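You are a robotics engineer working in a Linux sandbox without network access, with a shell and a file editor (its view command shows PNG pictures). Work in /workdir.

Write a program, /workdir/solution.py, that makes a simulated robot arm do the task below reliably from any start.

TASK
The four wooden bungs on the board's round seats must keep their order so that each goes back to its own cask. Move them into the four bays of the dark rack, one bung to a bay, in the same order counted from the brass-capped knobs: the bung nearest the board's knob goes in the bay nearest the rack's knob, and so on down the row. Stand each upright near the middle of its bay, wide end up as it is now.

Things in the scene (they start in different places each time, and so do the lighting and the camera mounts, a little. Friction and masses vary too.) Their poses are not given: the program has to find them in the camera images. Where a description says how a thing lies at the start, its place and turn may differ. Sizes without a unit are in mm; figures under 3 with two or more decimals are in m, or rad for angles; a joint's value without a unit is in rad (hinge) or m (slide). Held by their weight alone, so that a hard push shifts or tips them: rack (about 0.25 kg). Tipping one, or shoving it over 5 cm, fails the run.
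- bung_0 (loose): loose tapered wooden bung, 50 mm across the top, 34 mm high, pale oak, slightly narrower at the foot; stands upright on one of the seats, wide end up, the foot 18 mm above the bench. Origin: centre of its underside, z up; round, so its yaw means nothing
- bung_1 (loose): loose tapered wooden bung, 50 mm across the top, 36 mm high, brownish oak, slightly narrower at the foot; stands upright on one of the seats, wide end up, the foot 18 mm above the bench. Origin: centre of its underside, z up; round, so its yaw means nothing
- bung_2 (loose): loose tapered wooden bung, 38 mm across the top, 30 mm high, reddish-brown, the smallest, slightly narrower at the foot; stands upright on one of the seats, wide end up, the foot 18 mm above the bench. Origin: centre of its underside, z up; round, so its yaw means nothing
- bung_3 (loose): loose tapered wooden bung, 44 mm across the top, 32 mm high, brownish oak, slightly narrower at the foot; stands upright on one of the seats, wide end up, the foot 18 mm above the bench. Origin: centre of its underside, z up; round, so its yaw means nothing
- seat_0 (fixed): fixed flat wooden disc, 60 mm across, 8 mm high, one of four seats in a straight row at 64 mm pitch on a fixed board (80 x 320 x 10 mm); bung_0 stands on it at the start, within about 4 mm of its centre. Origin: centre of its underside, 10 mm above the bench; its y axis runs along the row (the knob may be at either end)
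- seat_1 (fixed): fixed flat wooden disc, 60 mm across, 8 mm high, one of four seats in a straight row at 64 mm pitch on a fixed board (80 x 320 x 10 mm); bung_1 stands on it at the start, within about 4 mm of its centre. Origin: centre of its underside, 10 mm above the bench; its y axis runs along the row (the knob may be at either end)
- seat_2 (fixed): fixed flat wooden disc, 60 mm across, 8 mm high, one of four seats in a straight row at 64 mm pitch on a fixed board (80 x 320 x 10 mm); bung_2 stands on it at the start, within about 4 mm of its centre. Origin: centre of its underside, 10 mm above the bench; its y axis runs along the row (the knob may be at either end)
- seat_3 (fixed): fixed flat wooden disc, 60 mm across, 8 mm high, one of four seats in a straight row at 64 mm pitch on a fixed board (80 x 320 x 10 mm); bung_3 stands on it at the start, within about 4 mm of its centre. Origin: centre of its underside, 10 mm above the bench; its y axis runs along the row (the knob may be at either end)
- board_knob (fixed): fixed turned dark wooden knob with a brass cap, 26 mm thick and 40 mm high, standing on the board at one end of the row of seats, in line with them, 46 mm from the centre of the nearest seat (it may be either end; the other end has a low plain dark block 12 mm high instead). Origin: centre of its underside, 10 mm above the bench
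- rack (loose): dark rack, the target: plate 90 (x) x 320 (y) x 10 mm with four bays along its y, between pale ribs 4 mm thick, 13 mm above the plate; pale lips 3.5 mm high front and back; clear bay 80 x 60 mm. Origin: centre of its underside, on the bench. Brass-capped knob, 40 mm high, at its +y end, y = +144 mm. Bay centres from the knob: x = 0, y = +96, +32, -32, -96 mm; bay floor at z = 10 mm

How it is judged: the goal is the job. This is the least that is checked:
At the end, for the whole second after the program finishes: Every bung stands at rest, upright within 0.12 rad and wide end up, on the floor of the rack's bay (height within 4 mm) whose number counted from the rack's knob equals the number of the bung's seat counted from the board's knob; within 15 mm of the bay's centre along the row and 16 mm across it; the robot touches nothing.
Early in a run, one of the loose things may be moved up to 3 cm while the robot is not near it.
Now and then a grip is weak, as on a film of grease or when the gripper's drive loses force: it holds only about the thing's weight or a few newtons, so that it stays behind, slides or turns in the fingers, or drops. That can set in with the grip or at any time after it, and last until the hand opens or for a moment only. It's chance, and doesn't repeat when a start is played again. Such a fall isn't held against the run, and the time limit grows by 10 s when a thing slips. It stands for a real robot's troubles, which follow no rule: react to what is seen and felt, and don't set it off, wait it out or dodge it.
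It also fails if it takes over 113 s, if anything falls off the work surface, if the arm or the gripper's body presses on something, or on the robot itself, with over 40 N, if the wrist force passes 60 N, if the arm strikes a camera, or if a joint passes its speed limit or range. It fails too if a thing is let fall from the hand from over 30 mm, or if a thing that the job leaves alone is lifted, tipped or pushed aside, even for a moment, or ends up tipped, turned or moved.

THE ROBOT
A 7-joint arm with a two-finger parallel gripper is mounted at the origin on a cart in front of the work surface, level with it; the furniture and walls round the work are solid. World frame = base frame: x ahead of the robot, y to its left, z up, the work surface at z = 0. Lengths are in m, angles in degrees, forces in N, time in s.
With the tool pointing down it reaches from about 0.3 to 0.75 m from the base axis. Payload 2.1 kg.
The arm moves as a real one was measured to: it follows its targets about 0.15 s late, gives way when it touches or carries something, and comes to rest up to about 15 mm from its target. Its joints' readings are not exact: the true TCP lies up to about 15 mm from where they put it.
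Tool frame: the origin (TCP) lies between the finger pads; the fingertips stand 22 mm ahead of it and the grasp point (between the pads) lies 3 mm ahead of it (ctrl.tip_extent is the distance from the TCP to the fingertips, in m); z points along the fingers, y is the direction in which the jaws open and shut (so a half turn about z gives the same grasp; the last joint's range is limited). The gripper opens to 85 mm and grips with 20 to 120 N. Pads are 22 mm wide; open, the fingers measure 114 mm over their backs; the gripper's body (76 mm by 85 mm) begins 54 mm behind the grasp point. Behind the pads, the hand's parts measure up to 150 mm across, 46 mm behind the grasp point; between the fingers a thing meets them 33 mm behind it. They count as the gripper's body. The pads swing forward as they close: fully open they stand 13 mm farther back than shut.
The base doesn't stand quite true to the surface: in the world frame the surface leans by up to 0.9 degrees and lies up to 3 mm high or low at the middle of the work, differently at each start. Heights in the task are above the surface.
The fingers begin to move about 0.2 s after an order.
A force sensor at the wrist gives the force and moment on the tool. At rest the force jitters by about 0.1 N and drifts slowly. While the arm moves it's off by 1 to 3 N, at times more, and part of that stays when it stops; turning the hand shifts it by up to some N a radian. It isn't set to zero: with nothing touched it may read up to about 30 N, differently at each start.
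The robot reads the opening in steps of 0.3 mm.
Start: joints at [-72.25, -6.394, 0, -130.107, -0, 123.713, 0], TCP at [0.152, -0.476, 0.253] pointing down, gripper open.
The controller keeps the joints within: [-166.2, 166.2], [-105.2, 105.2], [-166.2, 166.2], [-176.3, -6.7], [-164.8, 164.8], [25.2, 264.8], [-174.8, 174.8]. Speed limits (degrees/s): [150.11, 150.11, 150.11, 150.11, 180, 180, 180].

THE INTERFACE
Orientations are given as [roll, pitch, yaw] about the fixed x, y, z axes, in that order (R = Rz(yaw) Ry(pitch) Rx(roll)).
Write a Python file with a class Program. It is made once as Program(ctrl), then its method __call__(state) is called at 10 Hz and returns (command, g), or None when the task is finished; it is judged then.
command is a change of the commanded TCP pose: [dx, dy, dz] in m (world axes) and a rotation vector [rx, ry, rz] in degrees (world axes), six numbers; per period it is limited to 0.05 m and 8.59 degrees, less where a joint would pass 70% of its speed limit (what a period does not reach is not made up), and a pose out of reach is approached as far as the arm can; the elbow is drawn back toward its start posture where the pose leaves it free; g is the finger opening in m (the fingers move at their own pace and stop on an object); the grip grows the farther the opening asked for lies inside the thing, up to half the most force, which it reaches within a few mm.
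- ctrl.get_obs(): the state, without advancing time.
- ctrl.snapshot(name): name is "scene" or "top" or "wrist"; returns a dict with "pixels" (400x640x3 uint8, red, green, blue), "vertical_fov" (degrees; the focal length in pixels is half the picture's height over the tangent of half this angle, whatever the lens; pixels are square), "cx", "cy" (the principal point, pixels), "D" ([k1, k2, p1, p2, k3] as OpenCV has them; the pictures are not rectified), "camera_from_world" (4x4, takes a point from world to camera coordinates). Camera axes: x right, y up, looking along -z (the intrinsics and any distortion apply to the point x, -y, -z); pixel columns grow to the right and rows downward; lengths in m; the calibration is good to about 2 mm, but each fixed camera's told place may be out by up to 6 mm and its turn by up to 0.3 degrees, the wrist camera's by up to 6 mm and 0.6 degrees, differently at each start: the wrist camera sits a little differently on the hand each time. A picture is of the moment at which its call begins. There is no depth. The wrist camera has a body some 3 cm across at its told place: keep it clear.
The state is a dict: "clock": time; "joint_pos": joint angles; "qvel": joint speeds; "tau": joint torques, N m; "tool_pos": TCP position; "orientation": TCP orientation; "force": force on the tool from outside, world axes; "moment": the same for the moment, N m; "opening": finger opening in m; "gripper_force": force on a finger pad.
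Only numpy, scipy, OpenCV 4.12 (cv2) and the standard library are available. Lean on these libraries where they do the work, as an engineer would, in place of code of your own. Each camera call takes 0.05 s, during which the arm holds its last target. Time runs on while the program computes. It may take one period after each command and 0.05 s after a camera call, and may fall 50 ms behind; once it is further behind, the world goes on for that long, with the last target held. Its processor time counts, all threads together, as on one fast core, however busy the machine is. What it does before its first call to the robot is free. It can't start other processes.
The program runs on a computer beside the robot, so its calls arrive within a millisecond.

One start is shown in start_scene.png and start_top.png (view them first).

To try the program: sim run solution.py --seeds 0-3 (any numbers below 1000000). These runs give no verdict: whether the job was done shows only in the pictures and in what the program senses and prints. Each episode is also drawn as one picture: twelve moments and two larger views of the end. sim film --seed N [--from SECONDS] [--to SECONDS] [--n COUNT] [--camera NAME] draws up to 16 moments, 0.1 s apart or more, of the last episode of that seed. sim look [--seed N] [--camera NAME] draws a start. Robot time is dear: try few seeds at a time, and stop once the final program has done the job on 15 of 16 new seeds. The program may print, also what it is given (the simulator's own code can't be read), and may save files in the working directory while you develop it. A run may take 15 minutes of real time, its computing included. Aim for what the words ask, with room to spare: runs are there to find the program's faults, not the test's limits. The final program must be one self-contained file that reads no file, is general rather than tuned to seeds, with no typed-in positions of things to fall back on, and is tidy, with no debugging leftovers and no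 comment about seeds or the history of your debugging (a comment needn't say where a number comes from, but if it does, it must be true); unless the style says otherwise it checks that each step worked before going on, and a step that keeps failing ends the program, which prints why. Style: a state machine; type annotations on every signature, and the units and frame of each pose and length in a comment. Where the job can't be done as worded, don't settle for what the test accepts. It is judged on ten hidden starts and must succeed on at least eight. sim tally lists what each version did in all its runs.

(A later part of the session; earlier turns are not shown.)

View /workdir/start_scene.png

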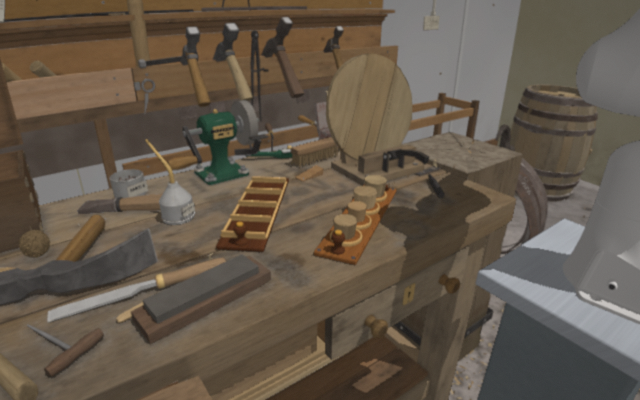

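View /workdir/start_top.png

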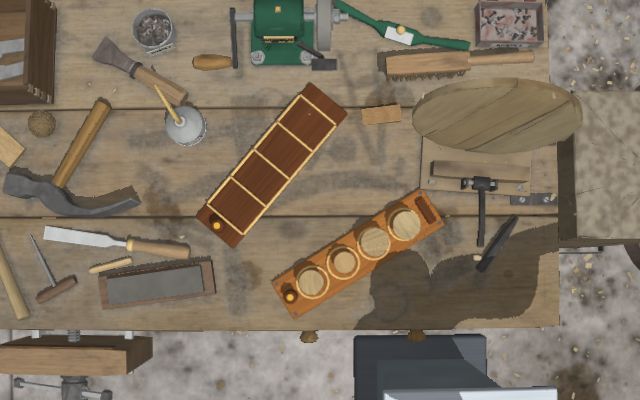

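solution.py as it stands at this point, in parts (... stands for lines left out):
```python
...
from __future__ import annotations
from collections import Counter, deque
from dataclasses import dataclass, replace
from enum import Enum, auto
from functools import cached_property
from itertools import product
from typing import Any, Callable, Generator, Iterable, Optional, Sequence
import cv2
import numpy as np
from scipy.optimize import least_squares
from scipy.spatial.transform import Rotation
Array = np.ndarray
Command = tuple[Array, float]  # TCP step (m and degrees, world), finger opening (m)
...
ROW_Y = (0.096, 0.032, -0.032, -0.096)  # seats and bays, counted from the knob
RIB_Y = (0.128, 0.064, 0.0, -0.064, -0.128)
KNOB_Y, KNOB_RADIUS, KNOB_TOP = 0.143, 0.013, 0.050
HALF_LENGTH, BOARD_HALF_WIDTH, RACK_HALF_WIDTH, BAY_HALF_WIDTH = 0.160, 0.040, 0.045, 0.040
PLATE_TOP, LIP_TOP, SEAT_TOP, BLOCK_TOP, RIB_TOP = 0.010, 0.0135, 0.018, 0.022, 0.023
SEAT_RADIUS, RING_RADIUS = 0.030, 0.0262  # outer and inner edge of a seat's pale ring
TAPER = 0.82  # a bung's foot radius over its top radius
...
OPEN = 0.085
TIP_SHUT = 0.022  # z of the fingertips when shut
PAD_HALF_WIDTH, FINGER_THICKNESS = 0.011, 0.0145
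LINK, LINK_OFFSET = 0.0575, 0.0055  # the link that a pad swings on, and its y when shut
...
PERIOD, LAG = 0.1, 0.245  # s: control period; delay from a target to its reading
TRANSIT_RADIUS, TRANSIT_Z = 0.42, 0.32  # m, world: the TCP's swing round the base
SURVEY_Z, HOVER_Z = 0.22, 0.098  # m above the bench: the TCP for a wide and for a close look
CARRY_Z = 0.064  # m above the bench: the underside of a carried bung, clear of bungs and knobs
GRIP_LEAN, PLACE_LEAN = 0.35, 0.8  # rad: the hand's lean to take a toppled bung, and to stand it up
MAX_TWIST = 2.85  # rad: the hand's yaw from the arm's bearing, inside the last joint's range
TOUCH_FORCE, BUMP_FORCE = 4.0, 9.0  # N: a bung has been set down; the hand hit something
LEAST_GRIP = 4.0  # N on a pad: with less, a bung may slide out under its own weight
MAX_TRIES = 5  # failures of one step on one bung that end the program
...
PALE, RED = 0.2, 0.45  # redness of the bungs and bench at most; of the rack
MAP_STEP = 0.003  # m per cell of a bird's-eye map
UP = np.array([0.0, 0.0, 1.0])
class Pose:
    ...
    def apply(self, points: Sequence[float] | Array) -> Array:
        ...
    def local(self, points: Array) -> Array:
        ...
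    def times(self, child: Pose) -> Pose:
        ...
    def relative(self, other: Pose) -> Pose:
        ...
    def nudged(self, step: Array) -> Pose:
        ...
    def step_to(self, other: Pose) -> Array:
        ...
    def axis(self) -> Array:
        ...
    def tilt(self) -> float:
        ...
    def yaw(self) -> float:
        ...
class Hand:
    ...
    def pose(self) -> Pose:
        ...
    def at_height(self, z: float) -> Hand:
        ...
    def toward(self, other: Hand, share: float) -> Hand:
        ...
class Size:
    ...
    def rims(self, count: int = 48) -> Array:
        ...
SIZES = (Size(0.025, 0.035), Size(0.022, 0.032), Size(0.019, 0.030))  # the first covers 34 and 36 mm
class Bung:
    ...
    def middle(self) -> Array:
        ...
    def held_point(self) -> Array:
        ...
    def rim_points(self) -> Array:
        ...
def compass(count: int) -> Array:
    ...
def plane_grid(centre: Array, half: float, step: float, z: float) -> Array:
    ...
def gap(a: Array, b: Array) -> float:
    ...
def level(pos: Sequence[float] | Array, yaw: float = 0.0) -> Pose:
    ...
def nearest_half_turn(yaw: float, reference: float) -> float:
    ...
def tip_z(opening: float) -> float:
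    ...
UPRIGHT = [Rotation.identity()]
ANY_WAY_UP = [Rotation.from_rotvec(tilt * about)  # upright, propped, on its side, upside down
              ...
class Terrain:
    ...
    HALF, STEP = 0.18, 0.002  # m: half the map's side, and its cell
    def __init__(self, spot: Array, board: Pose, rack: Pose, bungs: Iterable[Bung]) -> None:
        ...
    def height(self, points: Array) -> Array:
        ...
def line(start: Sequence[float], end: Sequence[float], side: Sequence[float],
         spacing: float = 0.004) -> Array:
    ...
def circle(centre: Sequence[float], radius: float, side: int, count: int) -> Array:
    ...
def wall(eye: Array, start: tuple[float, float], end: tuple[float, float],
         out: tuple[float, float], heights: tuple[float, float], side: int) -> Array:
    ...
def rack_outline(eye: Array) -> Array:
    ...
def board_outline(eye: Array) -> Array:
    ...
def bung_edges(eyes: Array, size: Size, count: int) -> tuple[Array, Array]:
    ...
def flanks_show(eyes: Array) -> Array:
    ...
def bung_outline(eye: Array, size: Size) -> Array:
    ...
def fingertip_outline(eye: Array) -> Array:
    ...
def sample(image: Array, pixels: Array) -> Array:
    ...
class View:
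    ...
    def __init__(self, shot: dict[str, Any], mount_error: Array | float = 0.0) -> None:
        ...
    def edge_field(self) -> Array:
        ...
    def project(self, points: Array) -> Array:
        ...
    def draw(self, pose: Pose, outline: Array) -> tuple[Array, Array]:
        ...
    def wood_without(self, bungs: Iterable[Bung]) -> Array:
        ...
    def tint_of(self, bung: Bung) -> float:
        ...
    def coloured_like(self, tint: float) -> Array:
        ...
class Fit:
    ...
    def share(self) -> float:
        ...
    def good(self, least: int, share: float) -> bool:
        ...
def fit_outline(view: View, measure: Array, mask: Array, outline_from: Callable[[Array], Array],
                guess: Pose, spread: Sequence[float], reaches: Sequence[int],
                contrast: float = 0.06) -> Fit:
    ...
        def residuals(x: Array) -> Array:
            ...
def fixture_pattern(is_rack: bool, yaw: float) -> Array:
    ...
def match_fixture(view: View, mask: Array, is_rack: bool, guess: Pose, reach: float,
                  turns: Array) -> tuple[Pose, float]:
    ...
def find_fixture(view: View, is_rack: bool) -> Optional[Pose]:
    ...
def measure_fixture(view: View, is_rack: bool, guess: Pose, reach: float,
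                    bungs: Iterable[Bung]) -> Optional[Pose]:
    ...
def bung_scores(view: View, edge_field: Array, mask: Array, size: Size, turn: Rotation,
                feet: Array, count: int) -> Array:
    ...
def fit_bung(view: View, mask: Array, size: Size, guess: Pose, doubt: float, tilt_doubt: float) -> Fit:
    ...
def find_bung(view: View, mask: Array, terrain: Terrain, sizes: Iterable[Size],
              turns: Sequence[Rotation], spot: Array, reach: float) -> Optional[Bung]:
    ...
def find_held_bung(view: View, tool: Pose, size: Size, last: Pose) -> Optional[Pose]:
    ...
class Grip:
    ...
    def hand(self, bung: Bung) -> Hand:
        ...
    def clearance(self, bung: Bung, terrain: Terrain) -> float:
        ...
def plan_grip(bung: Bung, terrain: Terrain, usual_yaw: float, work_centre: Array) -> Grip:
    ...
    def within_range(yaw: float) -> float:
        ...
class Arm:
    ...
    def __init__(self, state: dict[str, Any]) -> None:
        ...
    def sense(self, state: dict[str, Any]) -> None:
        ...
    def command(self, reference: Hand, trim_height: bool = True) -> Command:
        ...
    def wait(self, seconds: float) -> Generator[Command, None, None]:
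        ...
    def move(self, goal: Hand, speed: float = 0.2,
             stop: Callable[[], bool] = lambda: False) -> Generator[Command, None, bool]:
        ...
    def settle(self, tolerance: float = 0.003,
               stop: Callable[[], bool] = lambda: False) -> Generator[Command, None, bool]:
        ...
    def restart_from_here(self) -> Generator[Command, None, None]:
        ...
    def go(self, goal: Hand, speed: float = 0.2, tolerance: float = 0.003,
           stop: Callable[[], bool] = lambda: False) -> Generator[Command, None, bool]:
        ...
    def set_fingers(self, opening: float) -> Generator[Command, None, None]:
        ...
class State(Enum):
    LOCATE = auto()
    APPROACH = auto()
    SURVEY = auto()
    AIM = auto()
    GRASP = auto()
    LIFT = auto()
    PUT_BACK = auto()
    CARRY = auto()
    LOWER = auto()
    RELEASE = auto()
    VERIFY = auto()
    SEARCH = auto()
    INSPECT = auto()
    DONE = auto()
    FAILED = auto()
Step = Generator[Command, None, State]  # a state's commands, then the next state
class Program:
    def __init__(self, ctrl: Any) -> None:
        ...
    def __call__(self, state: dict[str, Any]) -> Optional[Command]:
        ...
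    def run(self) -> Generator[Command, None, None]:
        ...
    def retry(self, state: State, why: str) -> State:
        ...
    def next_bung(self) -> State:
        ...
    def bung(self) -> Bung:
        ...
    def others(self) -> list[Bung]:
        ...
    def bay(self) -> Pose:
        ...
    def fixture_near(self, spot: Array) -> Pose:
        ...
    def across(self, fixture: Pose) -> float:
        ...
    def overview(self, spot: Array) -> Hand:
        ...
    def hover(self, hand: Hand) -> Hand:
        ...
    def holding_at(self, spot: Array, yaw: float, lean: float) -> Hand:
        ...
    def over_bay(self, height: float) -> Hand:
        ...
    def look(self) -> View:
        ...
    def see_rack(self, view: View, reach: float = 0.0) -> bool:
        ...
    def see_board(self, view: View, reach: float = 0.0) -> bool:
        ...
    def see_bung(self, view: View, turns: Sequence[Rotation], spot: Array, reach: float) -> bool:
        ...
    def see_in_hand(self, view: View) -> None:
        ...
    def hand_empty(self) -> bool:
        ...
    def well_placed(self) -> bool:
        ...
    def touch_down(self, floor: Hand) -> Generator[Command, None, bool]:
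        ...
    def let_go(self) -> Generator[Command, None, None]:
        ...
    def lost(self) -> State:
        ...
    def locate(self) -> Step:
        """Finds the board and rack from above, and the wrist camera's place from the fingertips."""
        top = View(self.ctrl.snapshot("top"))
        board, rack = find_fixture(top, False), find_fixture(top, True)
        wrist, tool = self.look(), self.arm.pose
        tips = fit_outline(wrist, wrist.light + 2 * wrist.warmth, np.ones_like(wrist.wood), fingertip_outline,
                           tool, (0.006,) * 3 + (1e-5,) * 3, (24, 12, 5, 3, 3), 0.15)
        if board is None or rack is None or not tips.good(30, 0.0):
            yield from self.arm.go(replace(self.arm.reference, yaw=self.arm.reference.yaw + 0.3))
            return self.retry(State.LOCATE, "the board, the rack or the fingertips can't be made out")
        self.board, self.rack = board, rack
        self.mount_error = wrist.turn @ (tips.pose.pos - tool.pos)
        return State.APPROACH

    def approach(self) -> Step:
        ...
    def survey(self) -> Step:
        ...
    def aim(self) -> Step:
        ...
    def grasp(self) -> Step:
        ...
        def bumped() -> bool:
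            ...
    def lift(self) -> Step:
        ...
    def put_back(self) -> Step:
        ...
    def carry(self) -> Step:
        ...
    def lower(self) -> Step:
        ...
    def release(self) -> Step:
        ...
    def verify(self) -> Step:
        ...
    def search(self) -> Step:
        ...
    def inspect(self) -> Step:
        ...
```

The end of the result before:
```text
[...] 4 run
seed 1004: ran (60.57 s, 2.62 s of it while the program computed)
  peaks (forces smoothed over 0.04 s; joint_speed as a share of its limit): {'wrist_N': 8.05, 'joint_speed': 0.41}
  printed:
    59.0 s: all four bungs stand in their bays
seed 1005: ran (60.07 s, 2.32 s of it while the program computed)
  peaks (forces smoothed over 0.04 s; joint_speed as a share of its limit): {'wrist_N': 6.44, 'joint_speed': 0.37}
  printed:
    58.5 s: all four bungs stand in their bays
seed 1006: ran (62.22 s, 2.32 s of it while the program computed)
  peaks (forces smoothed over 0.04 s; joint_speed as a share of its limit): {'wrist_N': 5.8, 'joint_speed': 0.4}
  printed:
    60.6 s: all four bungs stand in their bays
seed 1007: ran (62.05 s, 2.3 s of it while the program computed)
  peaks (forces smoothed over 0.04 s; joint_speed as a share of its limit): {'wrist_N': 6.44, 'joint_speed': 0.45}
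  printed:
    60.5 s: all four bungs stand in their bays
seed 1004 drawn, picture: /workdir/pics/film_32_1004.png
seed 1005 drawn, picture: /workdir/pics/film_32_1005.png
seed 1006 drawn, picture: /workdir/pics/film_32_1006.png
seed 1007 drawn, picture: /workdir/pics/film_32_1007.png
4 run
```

```bash
cd /workdir; (cat solution.py; cat <<'E'
import pickle
class Program:
    def __init__(s,c): s.c=c
    def __call__(s,st):
        pickle.dump((st,s.c.snapshot('top'),s.c.snapshot('wrist')),open('dev/l.pkl','wb'))
E
) > probe.py; sim run probe.py --seeds 1003 >/dev/null; cat > dev/t12.py <<'E'
import pickle,sys; sys.path.insert(0,'.')
from solution import *
st,t,w=pickle.load(open('dev/l.pkl','rb')); top=View(t); print(find_fixture(top,False),find_fixture(top,True)); v=View(w); tool=Arm(st).pose
f=fit_outline(v,v.light+2*v.warmth,np.ones_like(v.wood),fingertip_outline,tool,(.006,)*3+(1e-5,)*3,(24,12,5,3,3),.15); print(f.agreeing,f.visible,tool.local(f.pose.pos))
im=cv2.resize(w['pixels'][...,::-1],None,fx=3,fy=3)
for P,c in((tool,(0,0,255)),(f.pose,(0,255,0))):
    for p in v.draw(P,fingertip_outline(0))[0]: cv2.circle(im,tuple((p*3+1).round().astype(int)),1,c,-1)
cv2.imwrite('m2.png',np.hstack([t['pixels'][...,::-1],im[650:1050,400:1400]]))
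E
python3 dev/t12.py
cat > dev/pairs.py <<'E'
import sys,glob,subprocess,cv2,numpy as np
ims=[]
for s in sys.argv[1:]:
    p=subprocess.run(['sim','look','--seed',s,'--camera','top'],capture_output=True,text=True).stdout.split()[-1]
    a=cv2.resize(cv2.imread(p)[50:350,170:470],(450,450),interpolation=cv2.INTER_CUBIC)
    f=max(glob.glob(f'pics/film_*_{s}.png'),key=lambda x:int(x.split('_')[1])); b=cv2.imread(f)[675:,40:540]
    cv2.putText(a,s,(5,25),0,.8,(255,255,0),2); ims.append(np.hstack([a,b]))
cv2.imwrite('m.png',np.vstack([np.hstack(ims[i:i+2]) for i in range(0,len(ims),2)]))
E
python3 dev/pairs.py $(seq 1000 1007)
```

View /workdir/m2.png

View /workdir/m.png

```text
Pose(pos=array([0.40259171, 0.23537274, 0.        ]), rot=Rotation.from_matrix(array([[-0.67559021,  0.73727734,  0.        ],
                            [-0.73727734, -0.67559021,  0.        ],
                            [ 0.        ,  0.        ,  1.        ]]))) Pose(pos=array([0.59759171, 0.32237274, 0.        ]), rot=Rotation.from_matrix(array([[ 0.67559021, -0.73727734,  0.        ],
                            [ 0.73727734,  0.67559021,  0.        ],
                            [ 0.        ,  0.        ,  1.        ]])))
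29 38 [ 0.00396765  0.00024336 -0.00031964]
```

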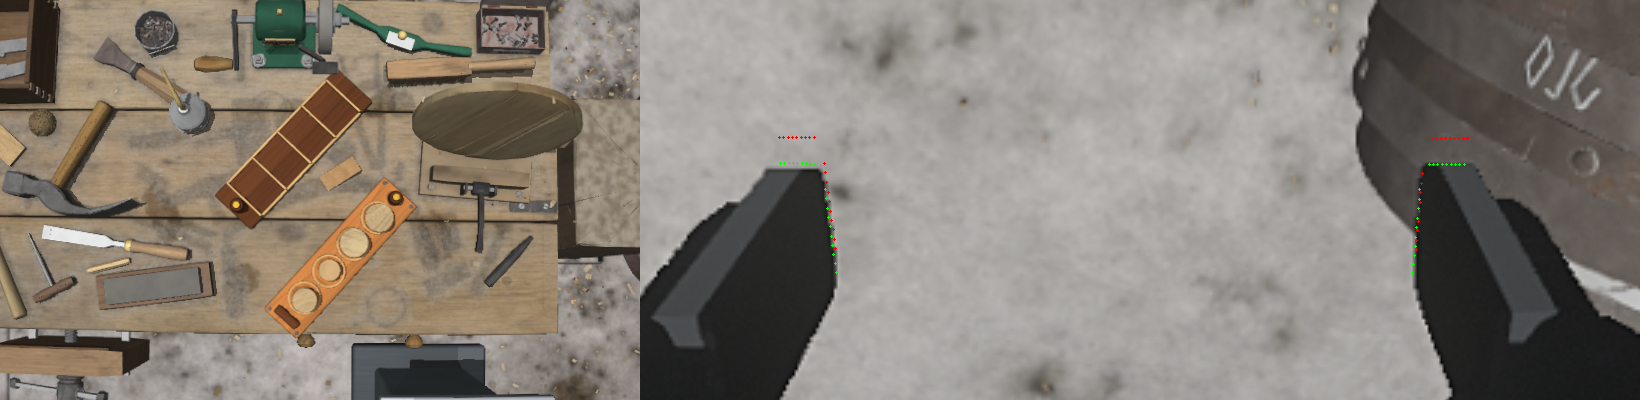

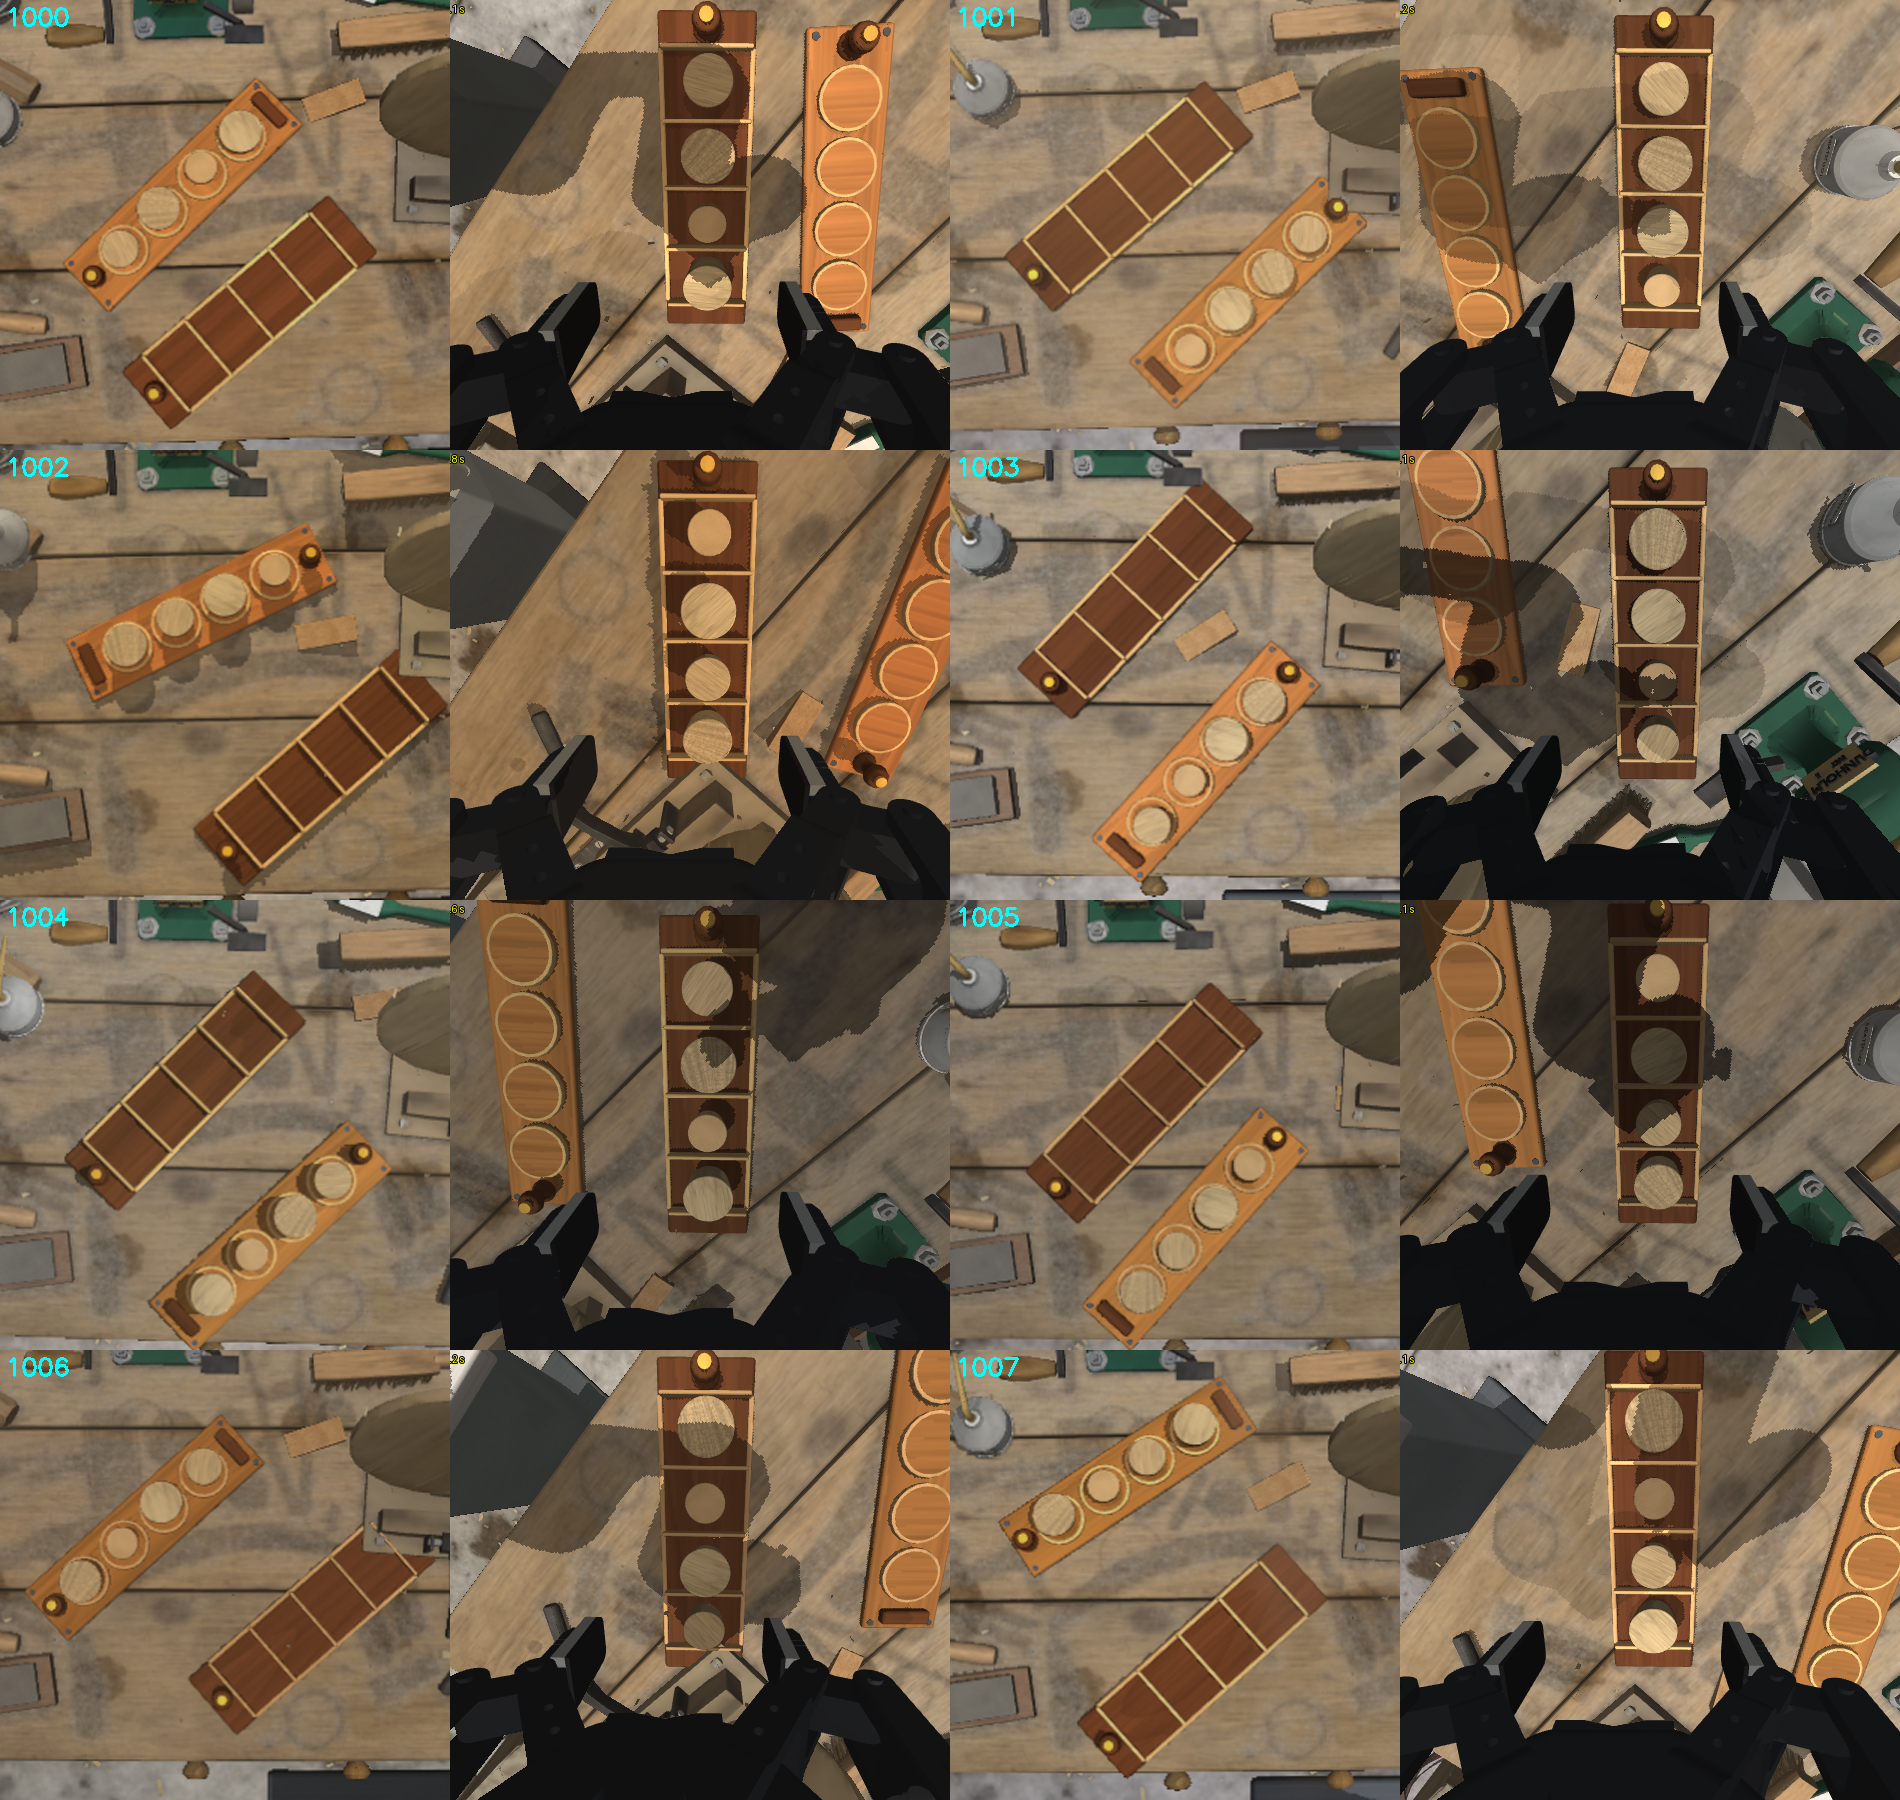

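```bash
cd /workdir; sed -i 's/(0.006,) \* 3 + (1e-5,) \* 3, (24/(0.006,) * 3 + (0.01,) * 3, (24/' solution.py; grep -n "(24, 12" solution.py; cat > dev/t13.py <<'E'
import pickle,sys,glob; sys.path.insert(0,'.')
from solution import *
np.set_printoptions(precision=1,suppress=True)
st,t,w=pickle.load(open('dev/l.pkl','rb')); L=[(w,Arm(st).pose)]
for f in glob.glob('dev/*/r_*.pkl'):
    s=pickle.load(open(f,'rb'))[1][1]; L.append((s['shot'],Pose(s['tool'][0],Rotation.from_quat(s['tool'][1]))))
for w,tool in L:
    v=View(w); o=[]
    for r in(1e-5,.01):
        f=fit_outline(v,v.light+2*v.warmth,np.ones_like(v.wood),fingertip_outline,tool,(.006,)*3+(r,)*3,(24,12,5,3,3),.15); o+=[f.agreeing,tool.local(f.pose.pos)*1e3]
    print(*o)
E
python3 dev/t13.py
```

```text
972:                           tool, (0.006,) * 3 + (0.01,) * 3, (24, 12, 5, 3, 3), 0.15)
29 [ 4.   0.2 -0.3] 38 [ 4.3  0.2 -0.3]
38 [ 5.5 -0.  -0.5] 38 [ 5.5  0.  -0.5]
38 [3.4 0.1 0.8] 38 [3.3 0.1 0.8]
38 [-2.8  1.8 -4.6] 38 [-2.8  1.8 -4.6]
38 [-0.9  0.7 -2.3] 38 [-0.9  0.7 -2.3]
37 [ 1.  -2.1 -3.2] 38 [ 1.1 -2.1 -3.3]
33 [ 3.5  4.9 -1.9] 33 [ 3.5  4.9 -1.9]
36 [ 0.9 -0.9 -5.4] 38 [ 0.8 -1.  -5.4]
38 [-2.8  1.8 -4.6] 38 [-2.8  1.8 -4.6]
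34 [-2.1 -3.4 -1.4] 38 [-2.3 -3.4 -1.4]
36 [ 0.6  0.7 -3.7] 38 [ 0.5  0.7 -3.6]
38 [0.1 0.9 3.9] 38 [0.1 0.8 3.9]
37 [ 1.  -2.1 -3.2] 38 [ 1.1 -2.1 -3.3]
38 [ 5.4 -0.  -0.5] 38 [ 5.5  0.  -0.5]
33 [ 3.5  4.9 -1.9] 33 [ 3.5  4.9 -1.9]
37 [ 0.9 -0.9 -5.4] 38 [ 0.8 -0.9 -5.4]
33 [ 5.5 -0.9  1. ] 34 [ 5.7 -0.8  1. ]
34 [-2.1 -3.4 -1.4] 38 [-2.3 -3.4 -1.4]
38 [ 0.5  0.7 -3.7] 38 [ 0.5  0.7 -3.6]
```

```bash
cd /workdir; sed -i 's/tips.good(30, 0.0)/tips.good(27, 0.7)/' solution.py; python3 -m pyflakes solution.py 2>/dev/null; md5sum solution.py; for r in 2000-2003 2004-2007; do sim run solution.py --seeds $r | grep -v drawn; done; python3 dev/pairs.py $(seq 2000 2007)
```

View /workdir/m.png

```text
1c5b14f25360bd402f593e7c0319f6ae  solution.py
seed 2000: ran (62.08 s, 2.63 s of it while the program computed)
  peaks (forces smoothed over 0.04 s; joint_speed as a share of its limit): {'wrist_N': 5.65, 'joint_speed': 0.39}
  printed:
    60.5 s: all four bungs stand in their bays
seed 2001: ran (60.47 s, 2.42 s of it while the program computed)
  peaks (forces smoothed over 0.04 s; joint_speed as a share of its limit): {'wrist_N': 5.68, 'joint_speed': 0.4}
  printed:
    58.9 s: all four bungs stand in their bays
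seed 2002: ran (57.69 s, 2.29 s of it while the program computed)
  peaks (forces smoothed over 0.04 s; joint_speed as a share of its limit): {'wrist_N': 7.86, 'joint_speed': 0.34}
  printed:
    56.1 s: all four bungs stand in their bays
seed 2003: ran (60.84 s, 2.34 s of it while the program computed)
  peaks (forces smoothed over 0.04 s; joint_speed as a share of its limit): {'wrist_N': 6.27, 'joint_speed': 0.39}
  printed:
    14.5 s, CARRY, bung 1: the bay isn't under the bung
    59.3 s: all four bungs stand in their bays
4 run
seed 2004: ran (61.31 s, 2.31 s of it while the program computed)
  peaks (forces smoothed over 0.04 s; joint_speed as a share of its limit): {'wrist_N': 5.96, 'joint_speed': 0.38}
  printed:
    59.8 s: all four bungs stand in their bays
seed 2005: ran (60.99 s, 2.24 s of it while the program computed)
  peaks (forces smoothed over 0.04 s; joint_speed as a share of its limit): {'wrist_N': 7.62, 'joint_speed': 0.41}
  printed:
    59.4 s: all four bungs stand in their bays
seed 2006: ran (58.13 s, 2.38 s of it while the program computed)
  peaks (forces smoothed over 0.04 s; joint_speed as a share of its limit): {'wrist_N': 7.31, 'joint_speed': 0.4}
  printed:
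    56.6 s: all four bungs stand in their bays
seed 2007: ran (63.42 s, 2.17 s of it while the program computed)
  peaks (forces smoothed over 0.04 s; joint_speed as a share of its limit): {'wrist_N': 6.16, 'joint_speed': 0.39}
  printed:
    61.9 s: all four bungs stand in their bays
4 run
```

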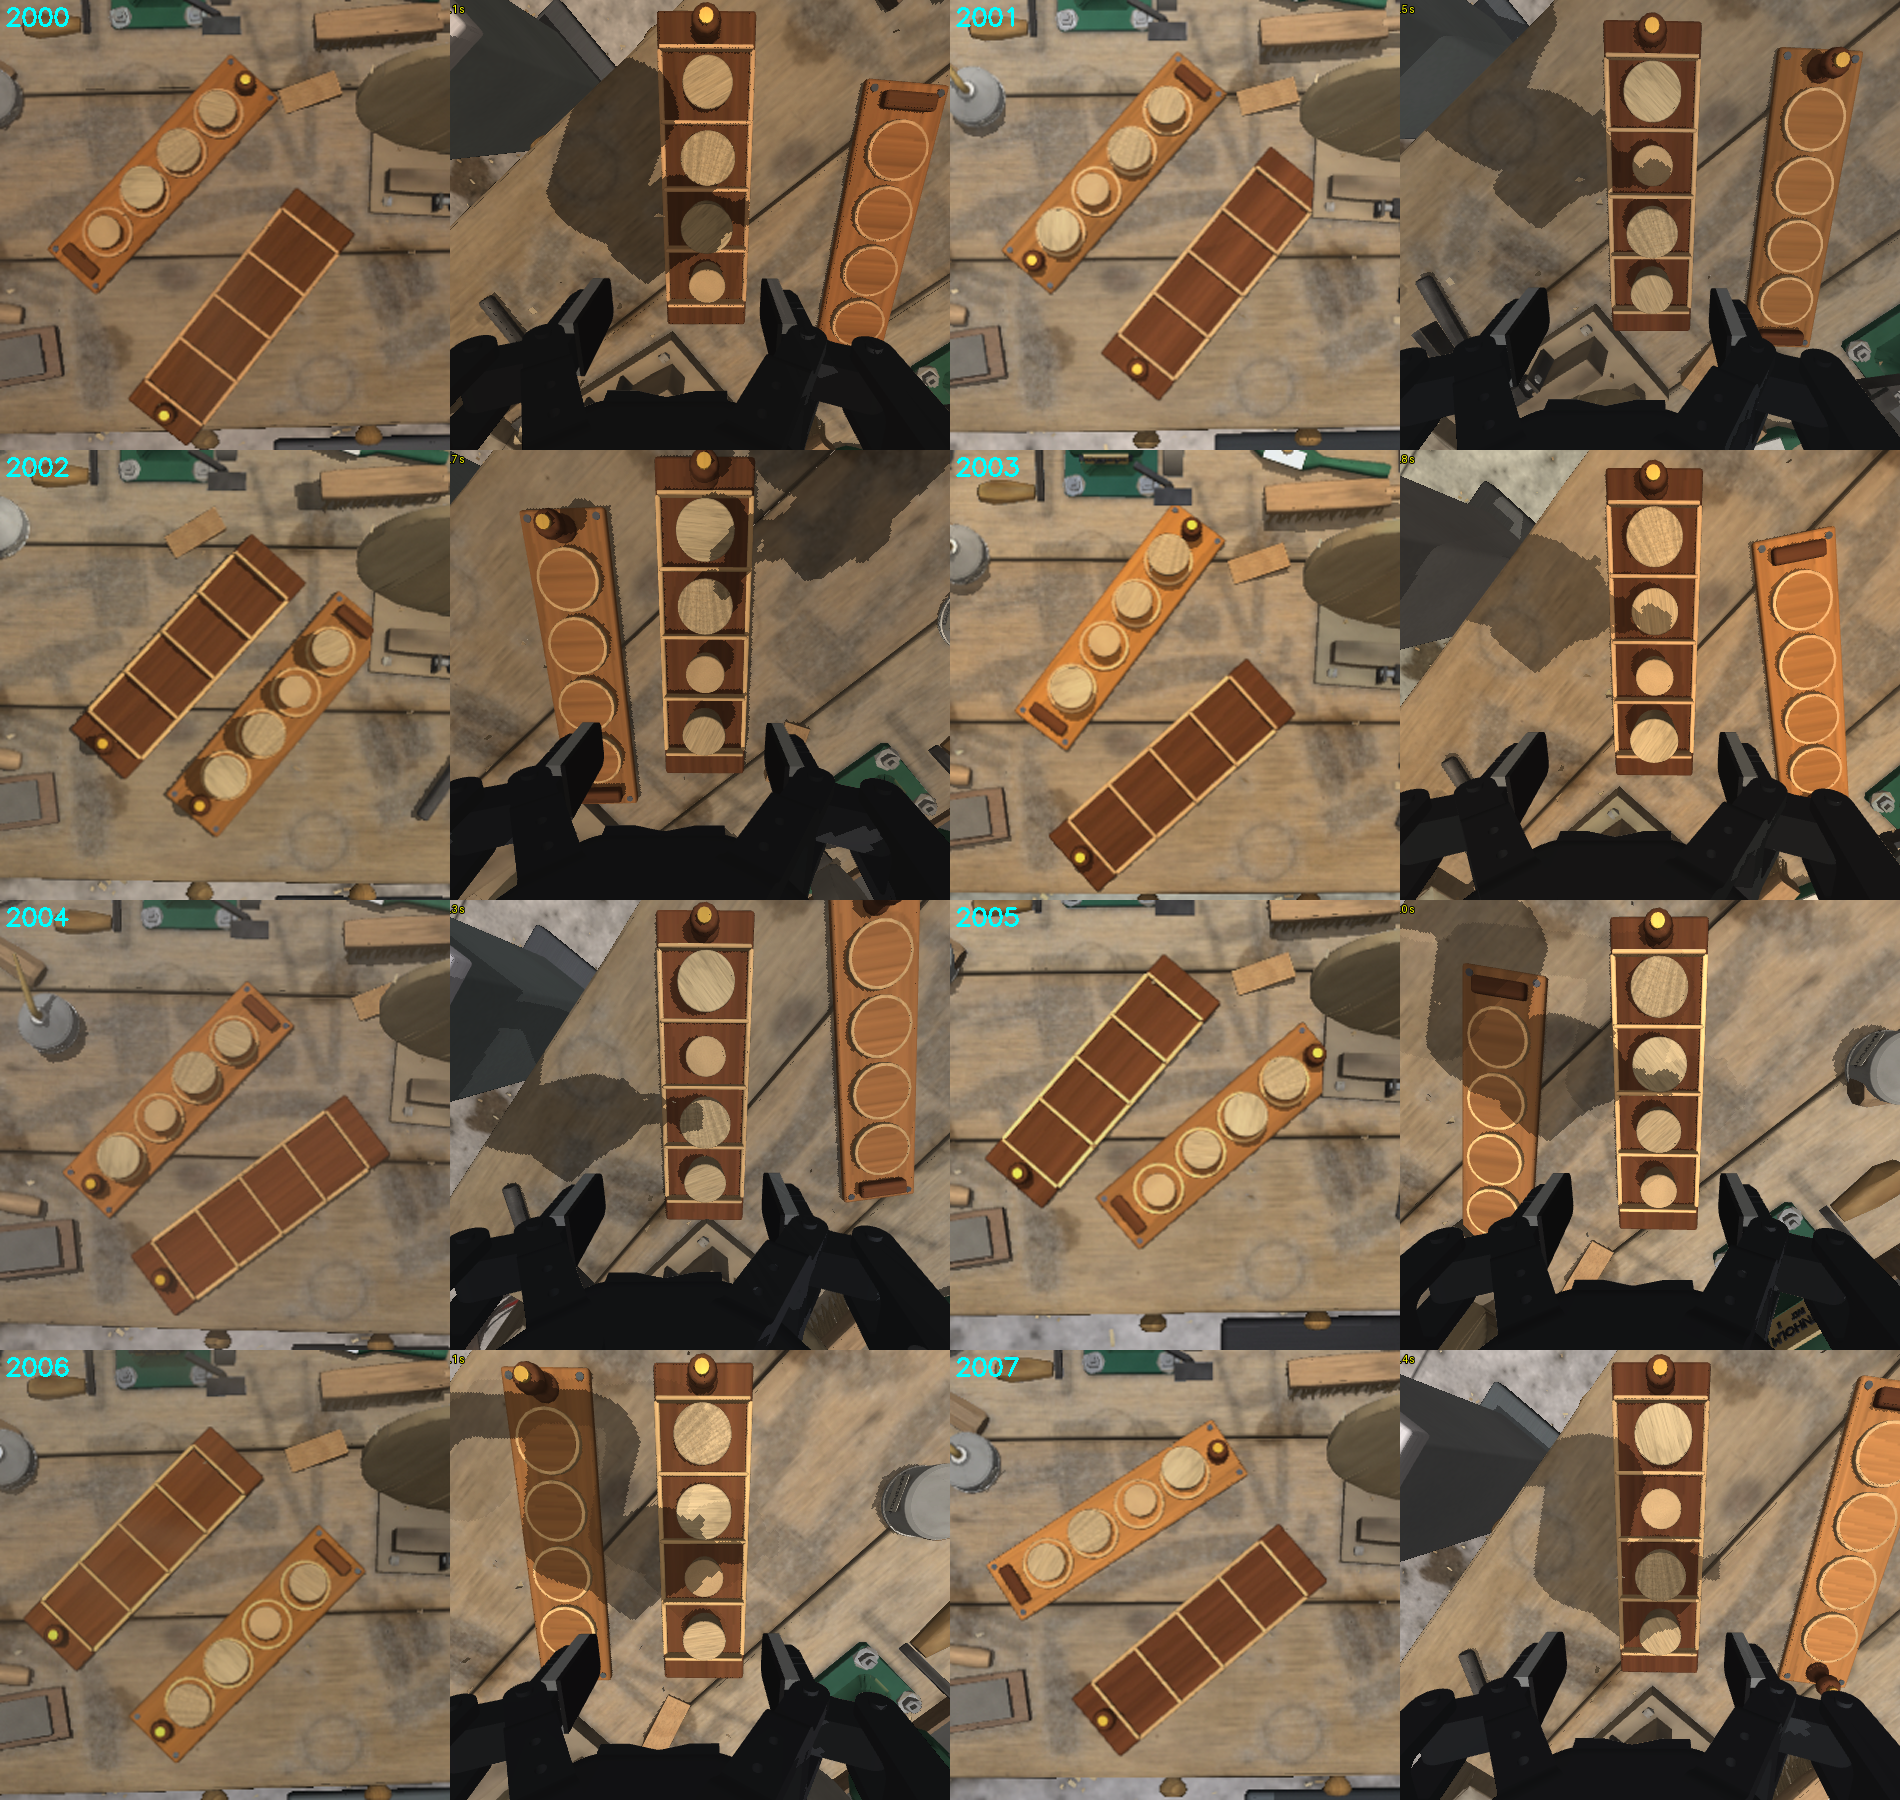

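```bash
cd /workdir; for r in 2008-2011 2012-2015; do sim run solution.py --seeds $r | grep -v drawn; done; python3 dev/pairs.py $(seq 2008 2015)
```

View /workdir/m.png

```text
seed 2008: ran (60.51 s, 2.21 s of it while the program computed)
  peaks (forces smoothed over 0.04 s; joint_speed as a share of its limit): {'wrist_N': 6.63, 'joint_speed': 0.4}
  printed:
    12.9 s, CARRY, bung 1: the bay isn't under the bung
    59.0 s: all four bungs stand in their bays
seed 2009: ran (59.92 s, 2.27 s of it while the program computed)
  peaks (forces smoothed over 0.04 s; joint_speed as a share of its limit): {'wrist_N': 6.32, 'joint_speed': 0.38}
  printed:
    58.4 s: all four bungs stand in their bays
seed 2010: ran (59.78 s, 2.23 s of it while the program computed)
  peaks (forces smoothed over 0.04 s; joint_speed as a share of its limit): {'wrist_N': 6.41, 'joint_speed': 0.43}
  printed:
    58.2 s: all four bungs stand in their bays
seed 2011: ran (59.71 s, 2.36 s of it while the program computed)
  peaks (forces smoothed over 0.04 s; joint_speed as a share of its limit): {'wrist_N': 6.33, 'joint_speed': 0.4}
  printed:
    58.1 s: all four bungs stand in their bays
4 run
seed 2012: ran (60.69 s, 2.24 s of it while the program computed)
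  peaks (forces smoothed over 0.04 s; joint_speed as a share of its limit): {'wrist_N': 7.69, 'joint_speed': 0.43}
  printed:
    59.1 s: all four bungs stand in their bays
seed 2013: ran (62.59 s, 2.44 s of it while the program computed)
  peaks (forces smoothed over 0.04 s; joint_speed as a share of its limit): {'wrist_N': 6.29, 'joint_speed': 0.45}
  printed:
    61.0 s: all four bungs stand in their bays
seed 2014: ran (59.59 s, 2.34 s of it while the program computed)
  peaks (forces smoothed over 0.04 s; joint_speed as a share of its limit): {'wrist_N': 6.86, 'joint_speed': 0.4}
  printed:
    58.0 s: all four bungs stand in their bays
seed 2015: ran (61.82 s, 2.32 s of it while the program computed)
  peaks (forces smoothed over 0.04 s; joint_speed as a share of its limit): {'wrist_N': 5.86, 'joint_speed': 0.43}
  printed:
    60.2 s: all four bungs stand in their bays
4 run
```

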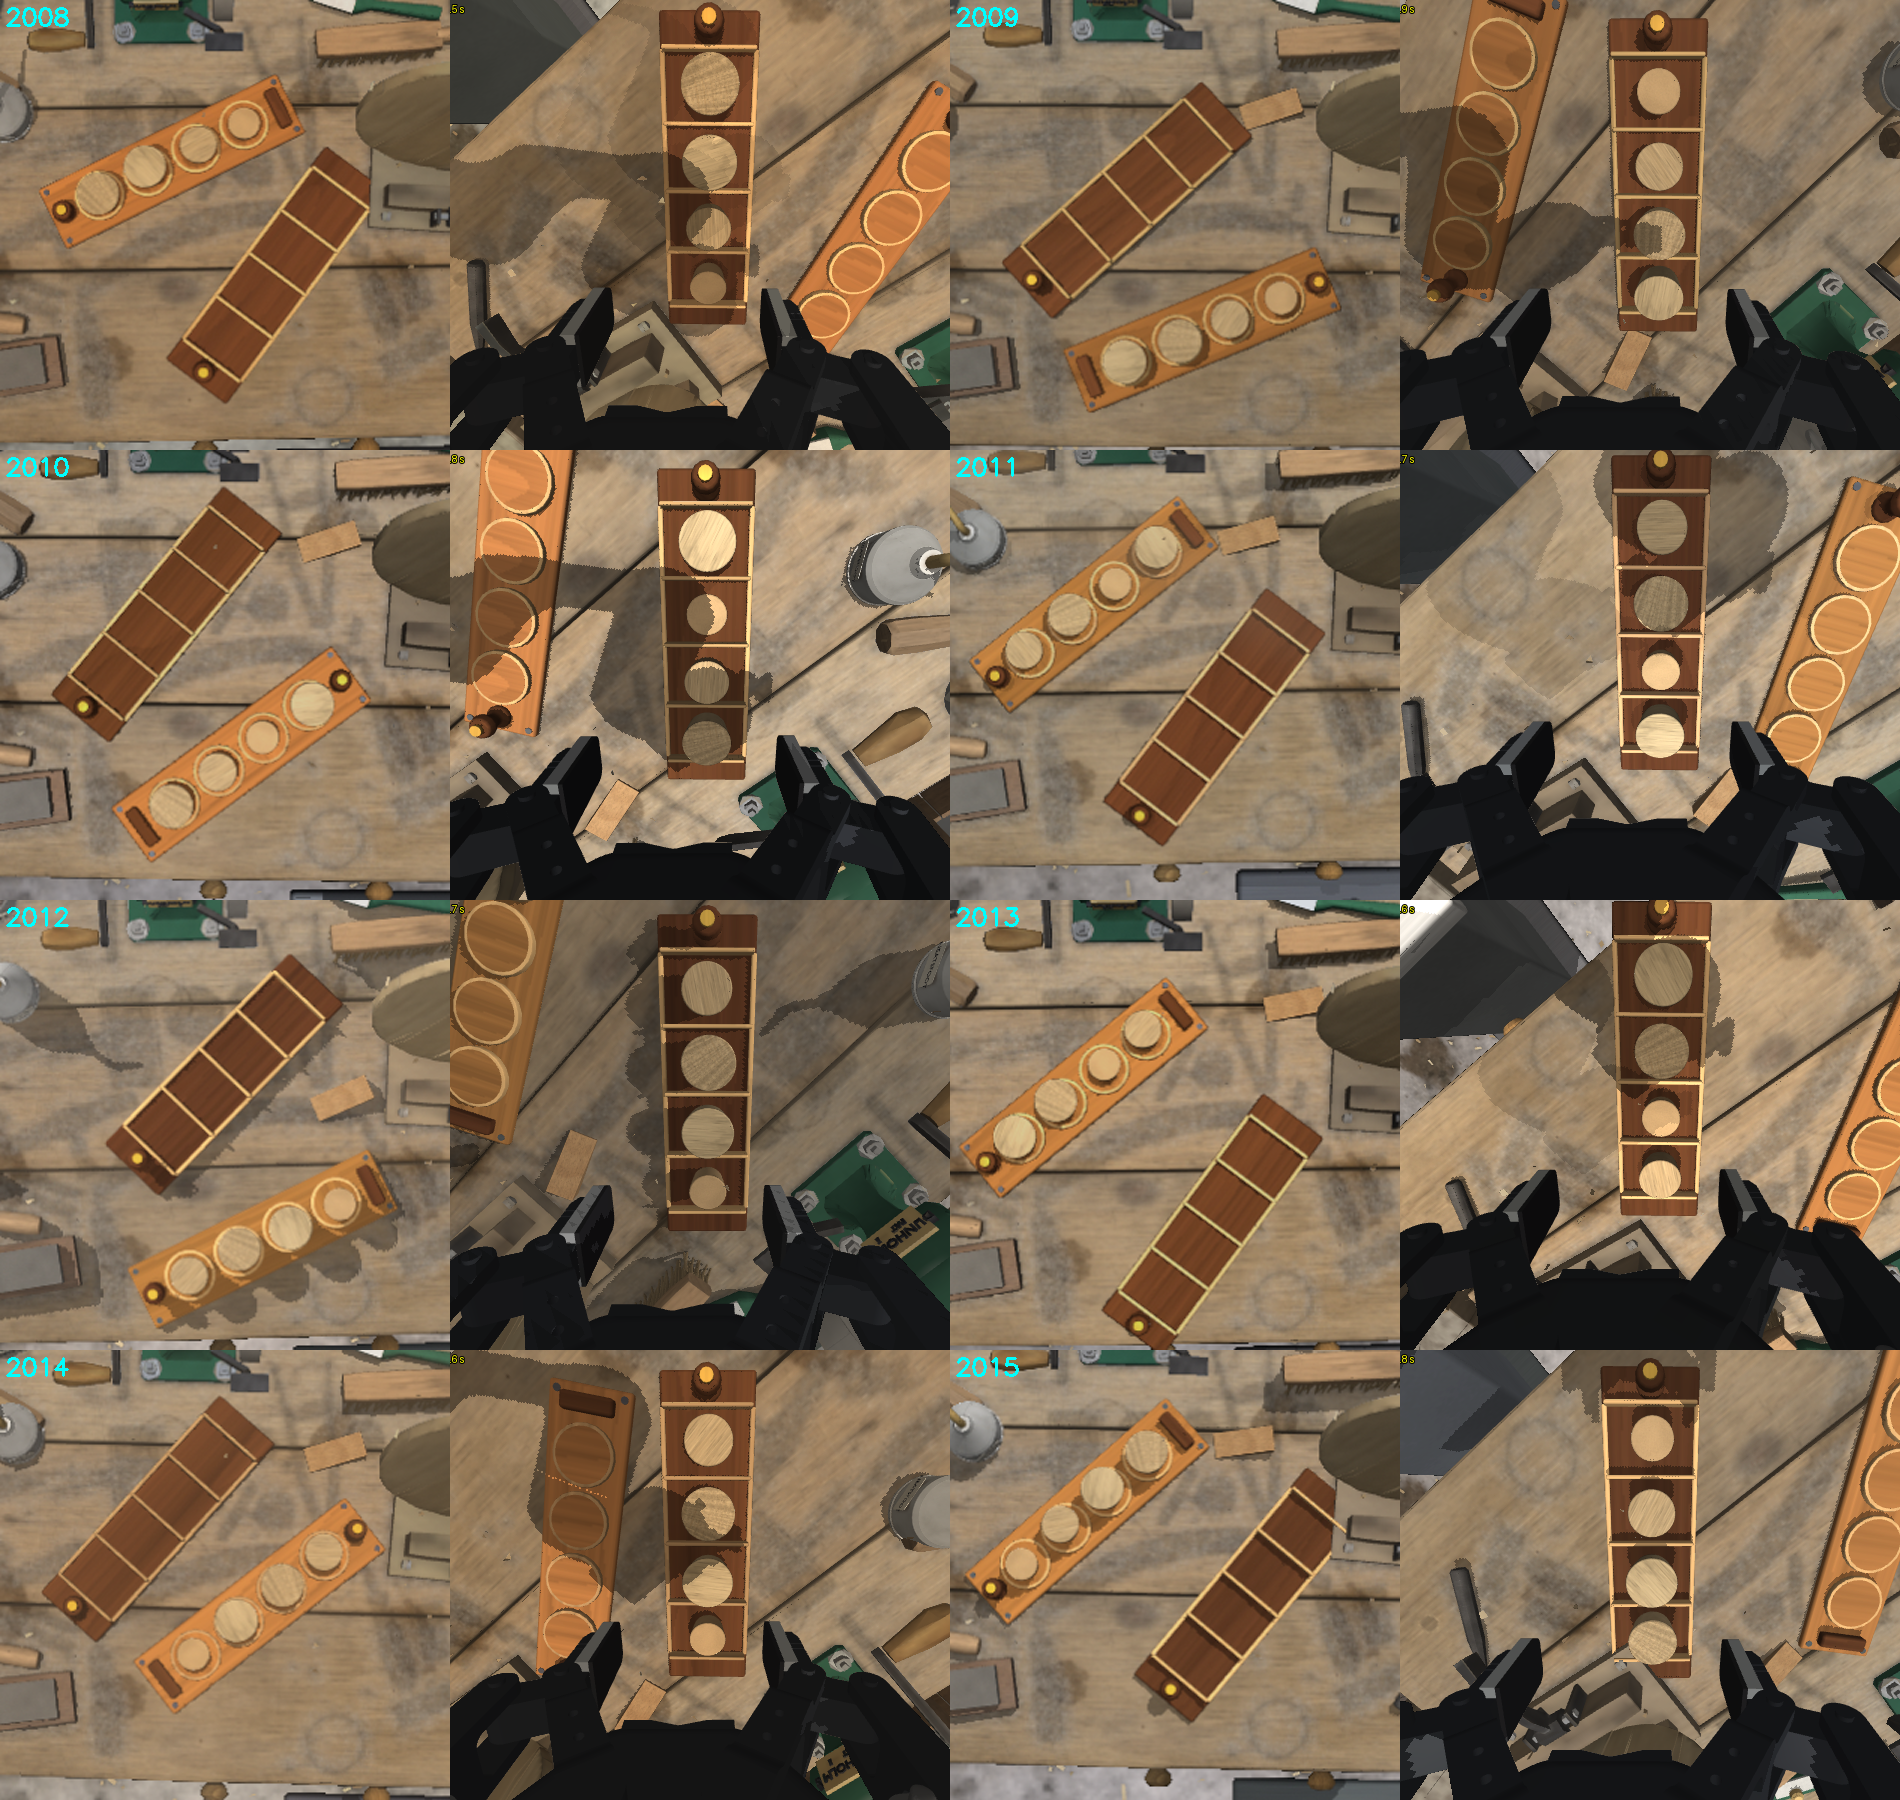

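```bash
cd /workdir; sim tally; md5sum solution.py; python3 - <<'E'
import ast
t=ast.parse(open('solution.py').read())
print('unannotated:',[f.name for f in ast.walk(t) if isinstance(f,ast.FunctionDef) and (f.returns is None or any(a.annotation is None and a.arg!='self' for a in f.args.args))])
E
grep -n -i -E "seed|debug|open\(|pickle|imwrite" solution.py; rm -f probe.py devsol.py m.png m0.png m1.png m2.png; rm -rf __pycache__; ls
```

```text
version 1, probe.py: 1 runs, on seeds 1; peak wrist force 0 N, highest fall 0 mm, largest shift of a thing to be left alone 0 mm
version 2, probe.py: 2 runs, on seeds 2,21; peak wrist force 2 N, highest fall 0 mm, largest shift of a thing to be left alone 0 mm
version 3, devsol.py: 5 runs, on seeds 17,21-22,25,29; peak wrist force 8 N, highest fall 0 mm, largest shift of a thing to be left alone 0 mm
version 4, devsol.py: 4 runs, on seeds 1-2,6,13; peak wrist force 19 N, highest fall 47 mm, largest shift of a thing to be left alone 0 mm
version 5, devsol.py: 4 runs, on seeds 1-2,6,13; peak wrist force 8 N, highest fall 40 mm, largest shift of a thing to be left alone 0 mm
version 6, devsol.py: 4 runs, on seeds 3-4,11,31; peak wrist force 40 N, highest fall 42 mm, largest shift of a thing to be left alone 0 mm
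version 7, devsol.py: 4 runs, on seeds 3-4,17,31; peak wrist force 7 N, highest fall 45 mm, largest shift of a thing to be left alone 0 mm
version 8, solution.py: 8 runs, on seeds 1000-1007; peak wrist force 8 N, highest fall 0 mm, largest shift of a thing to be left alone 0 mm
version 9, probe.py: 1 runs, on seeds 1003; peak wrist force 0 N, highest fall 0 mm, largest shift of a thing to be left alone 0 mm
version 10, solution.py as it stands: 16 runs, on seeds 2000-2015; peak wrist force 8 N, highest fall 0 mm, largest shift of a thing to be left alone 0 mm
1c5b14f25360bd402f593e7c0319f6ae  solution.py
unannotated: []
dev
pics
solution.py
start_scene.png
start_top.png
```

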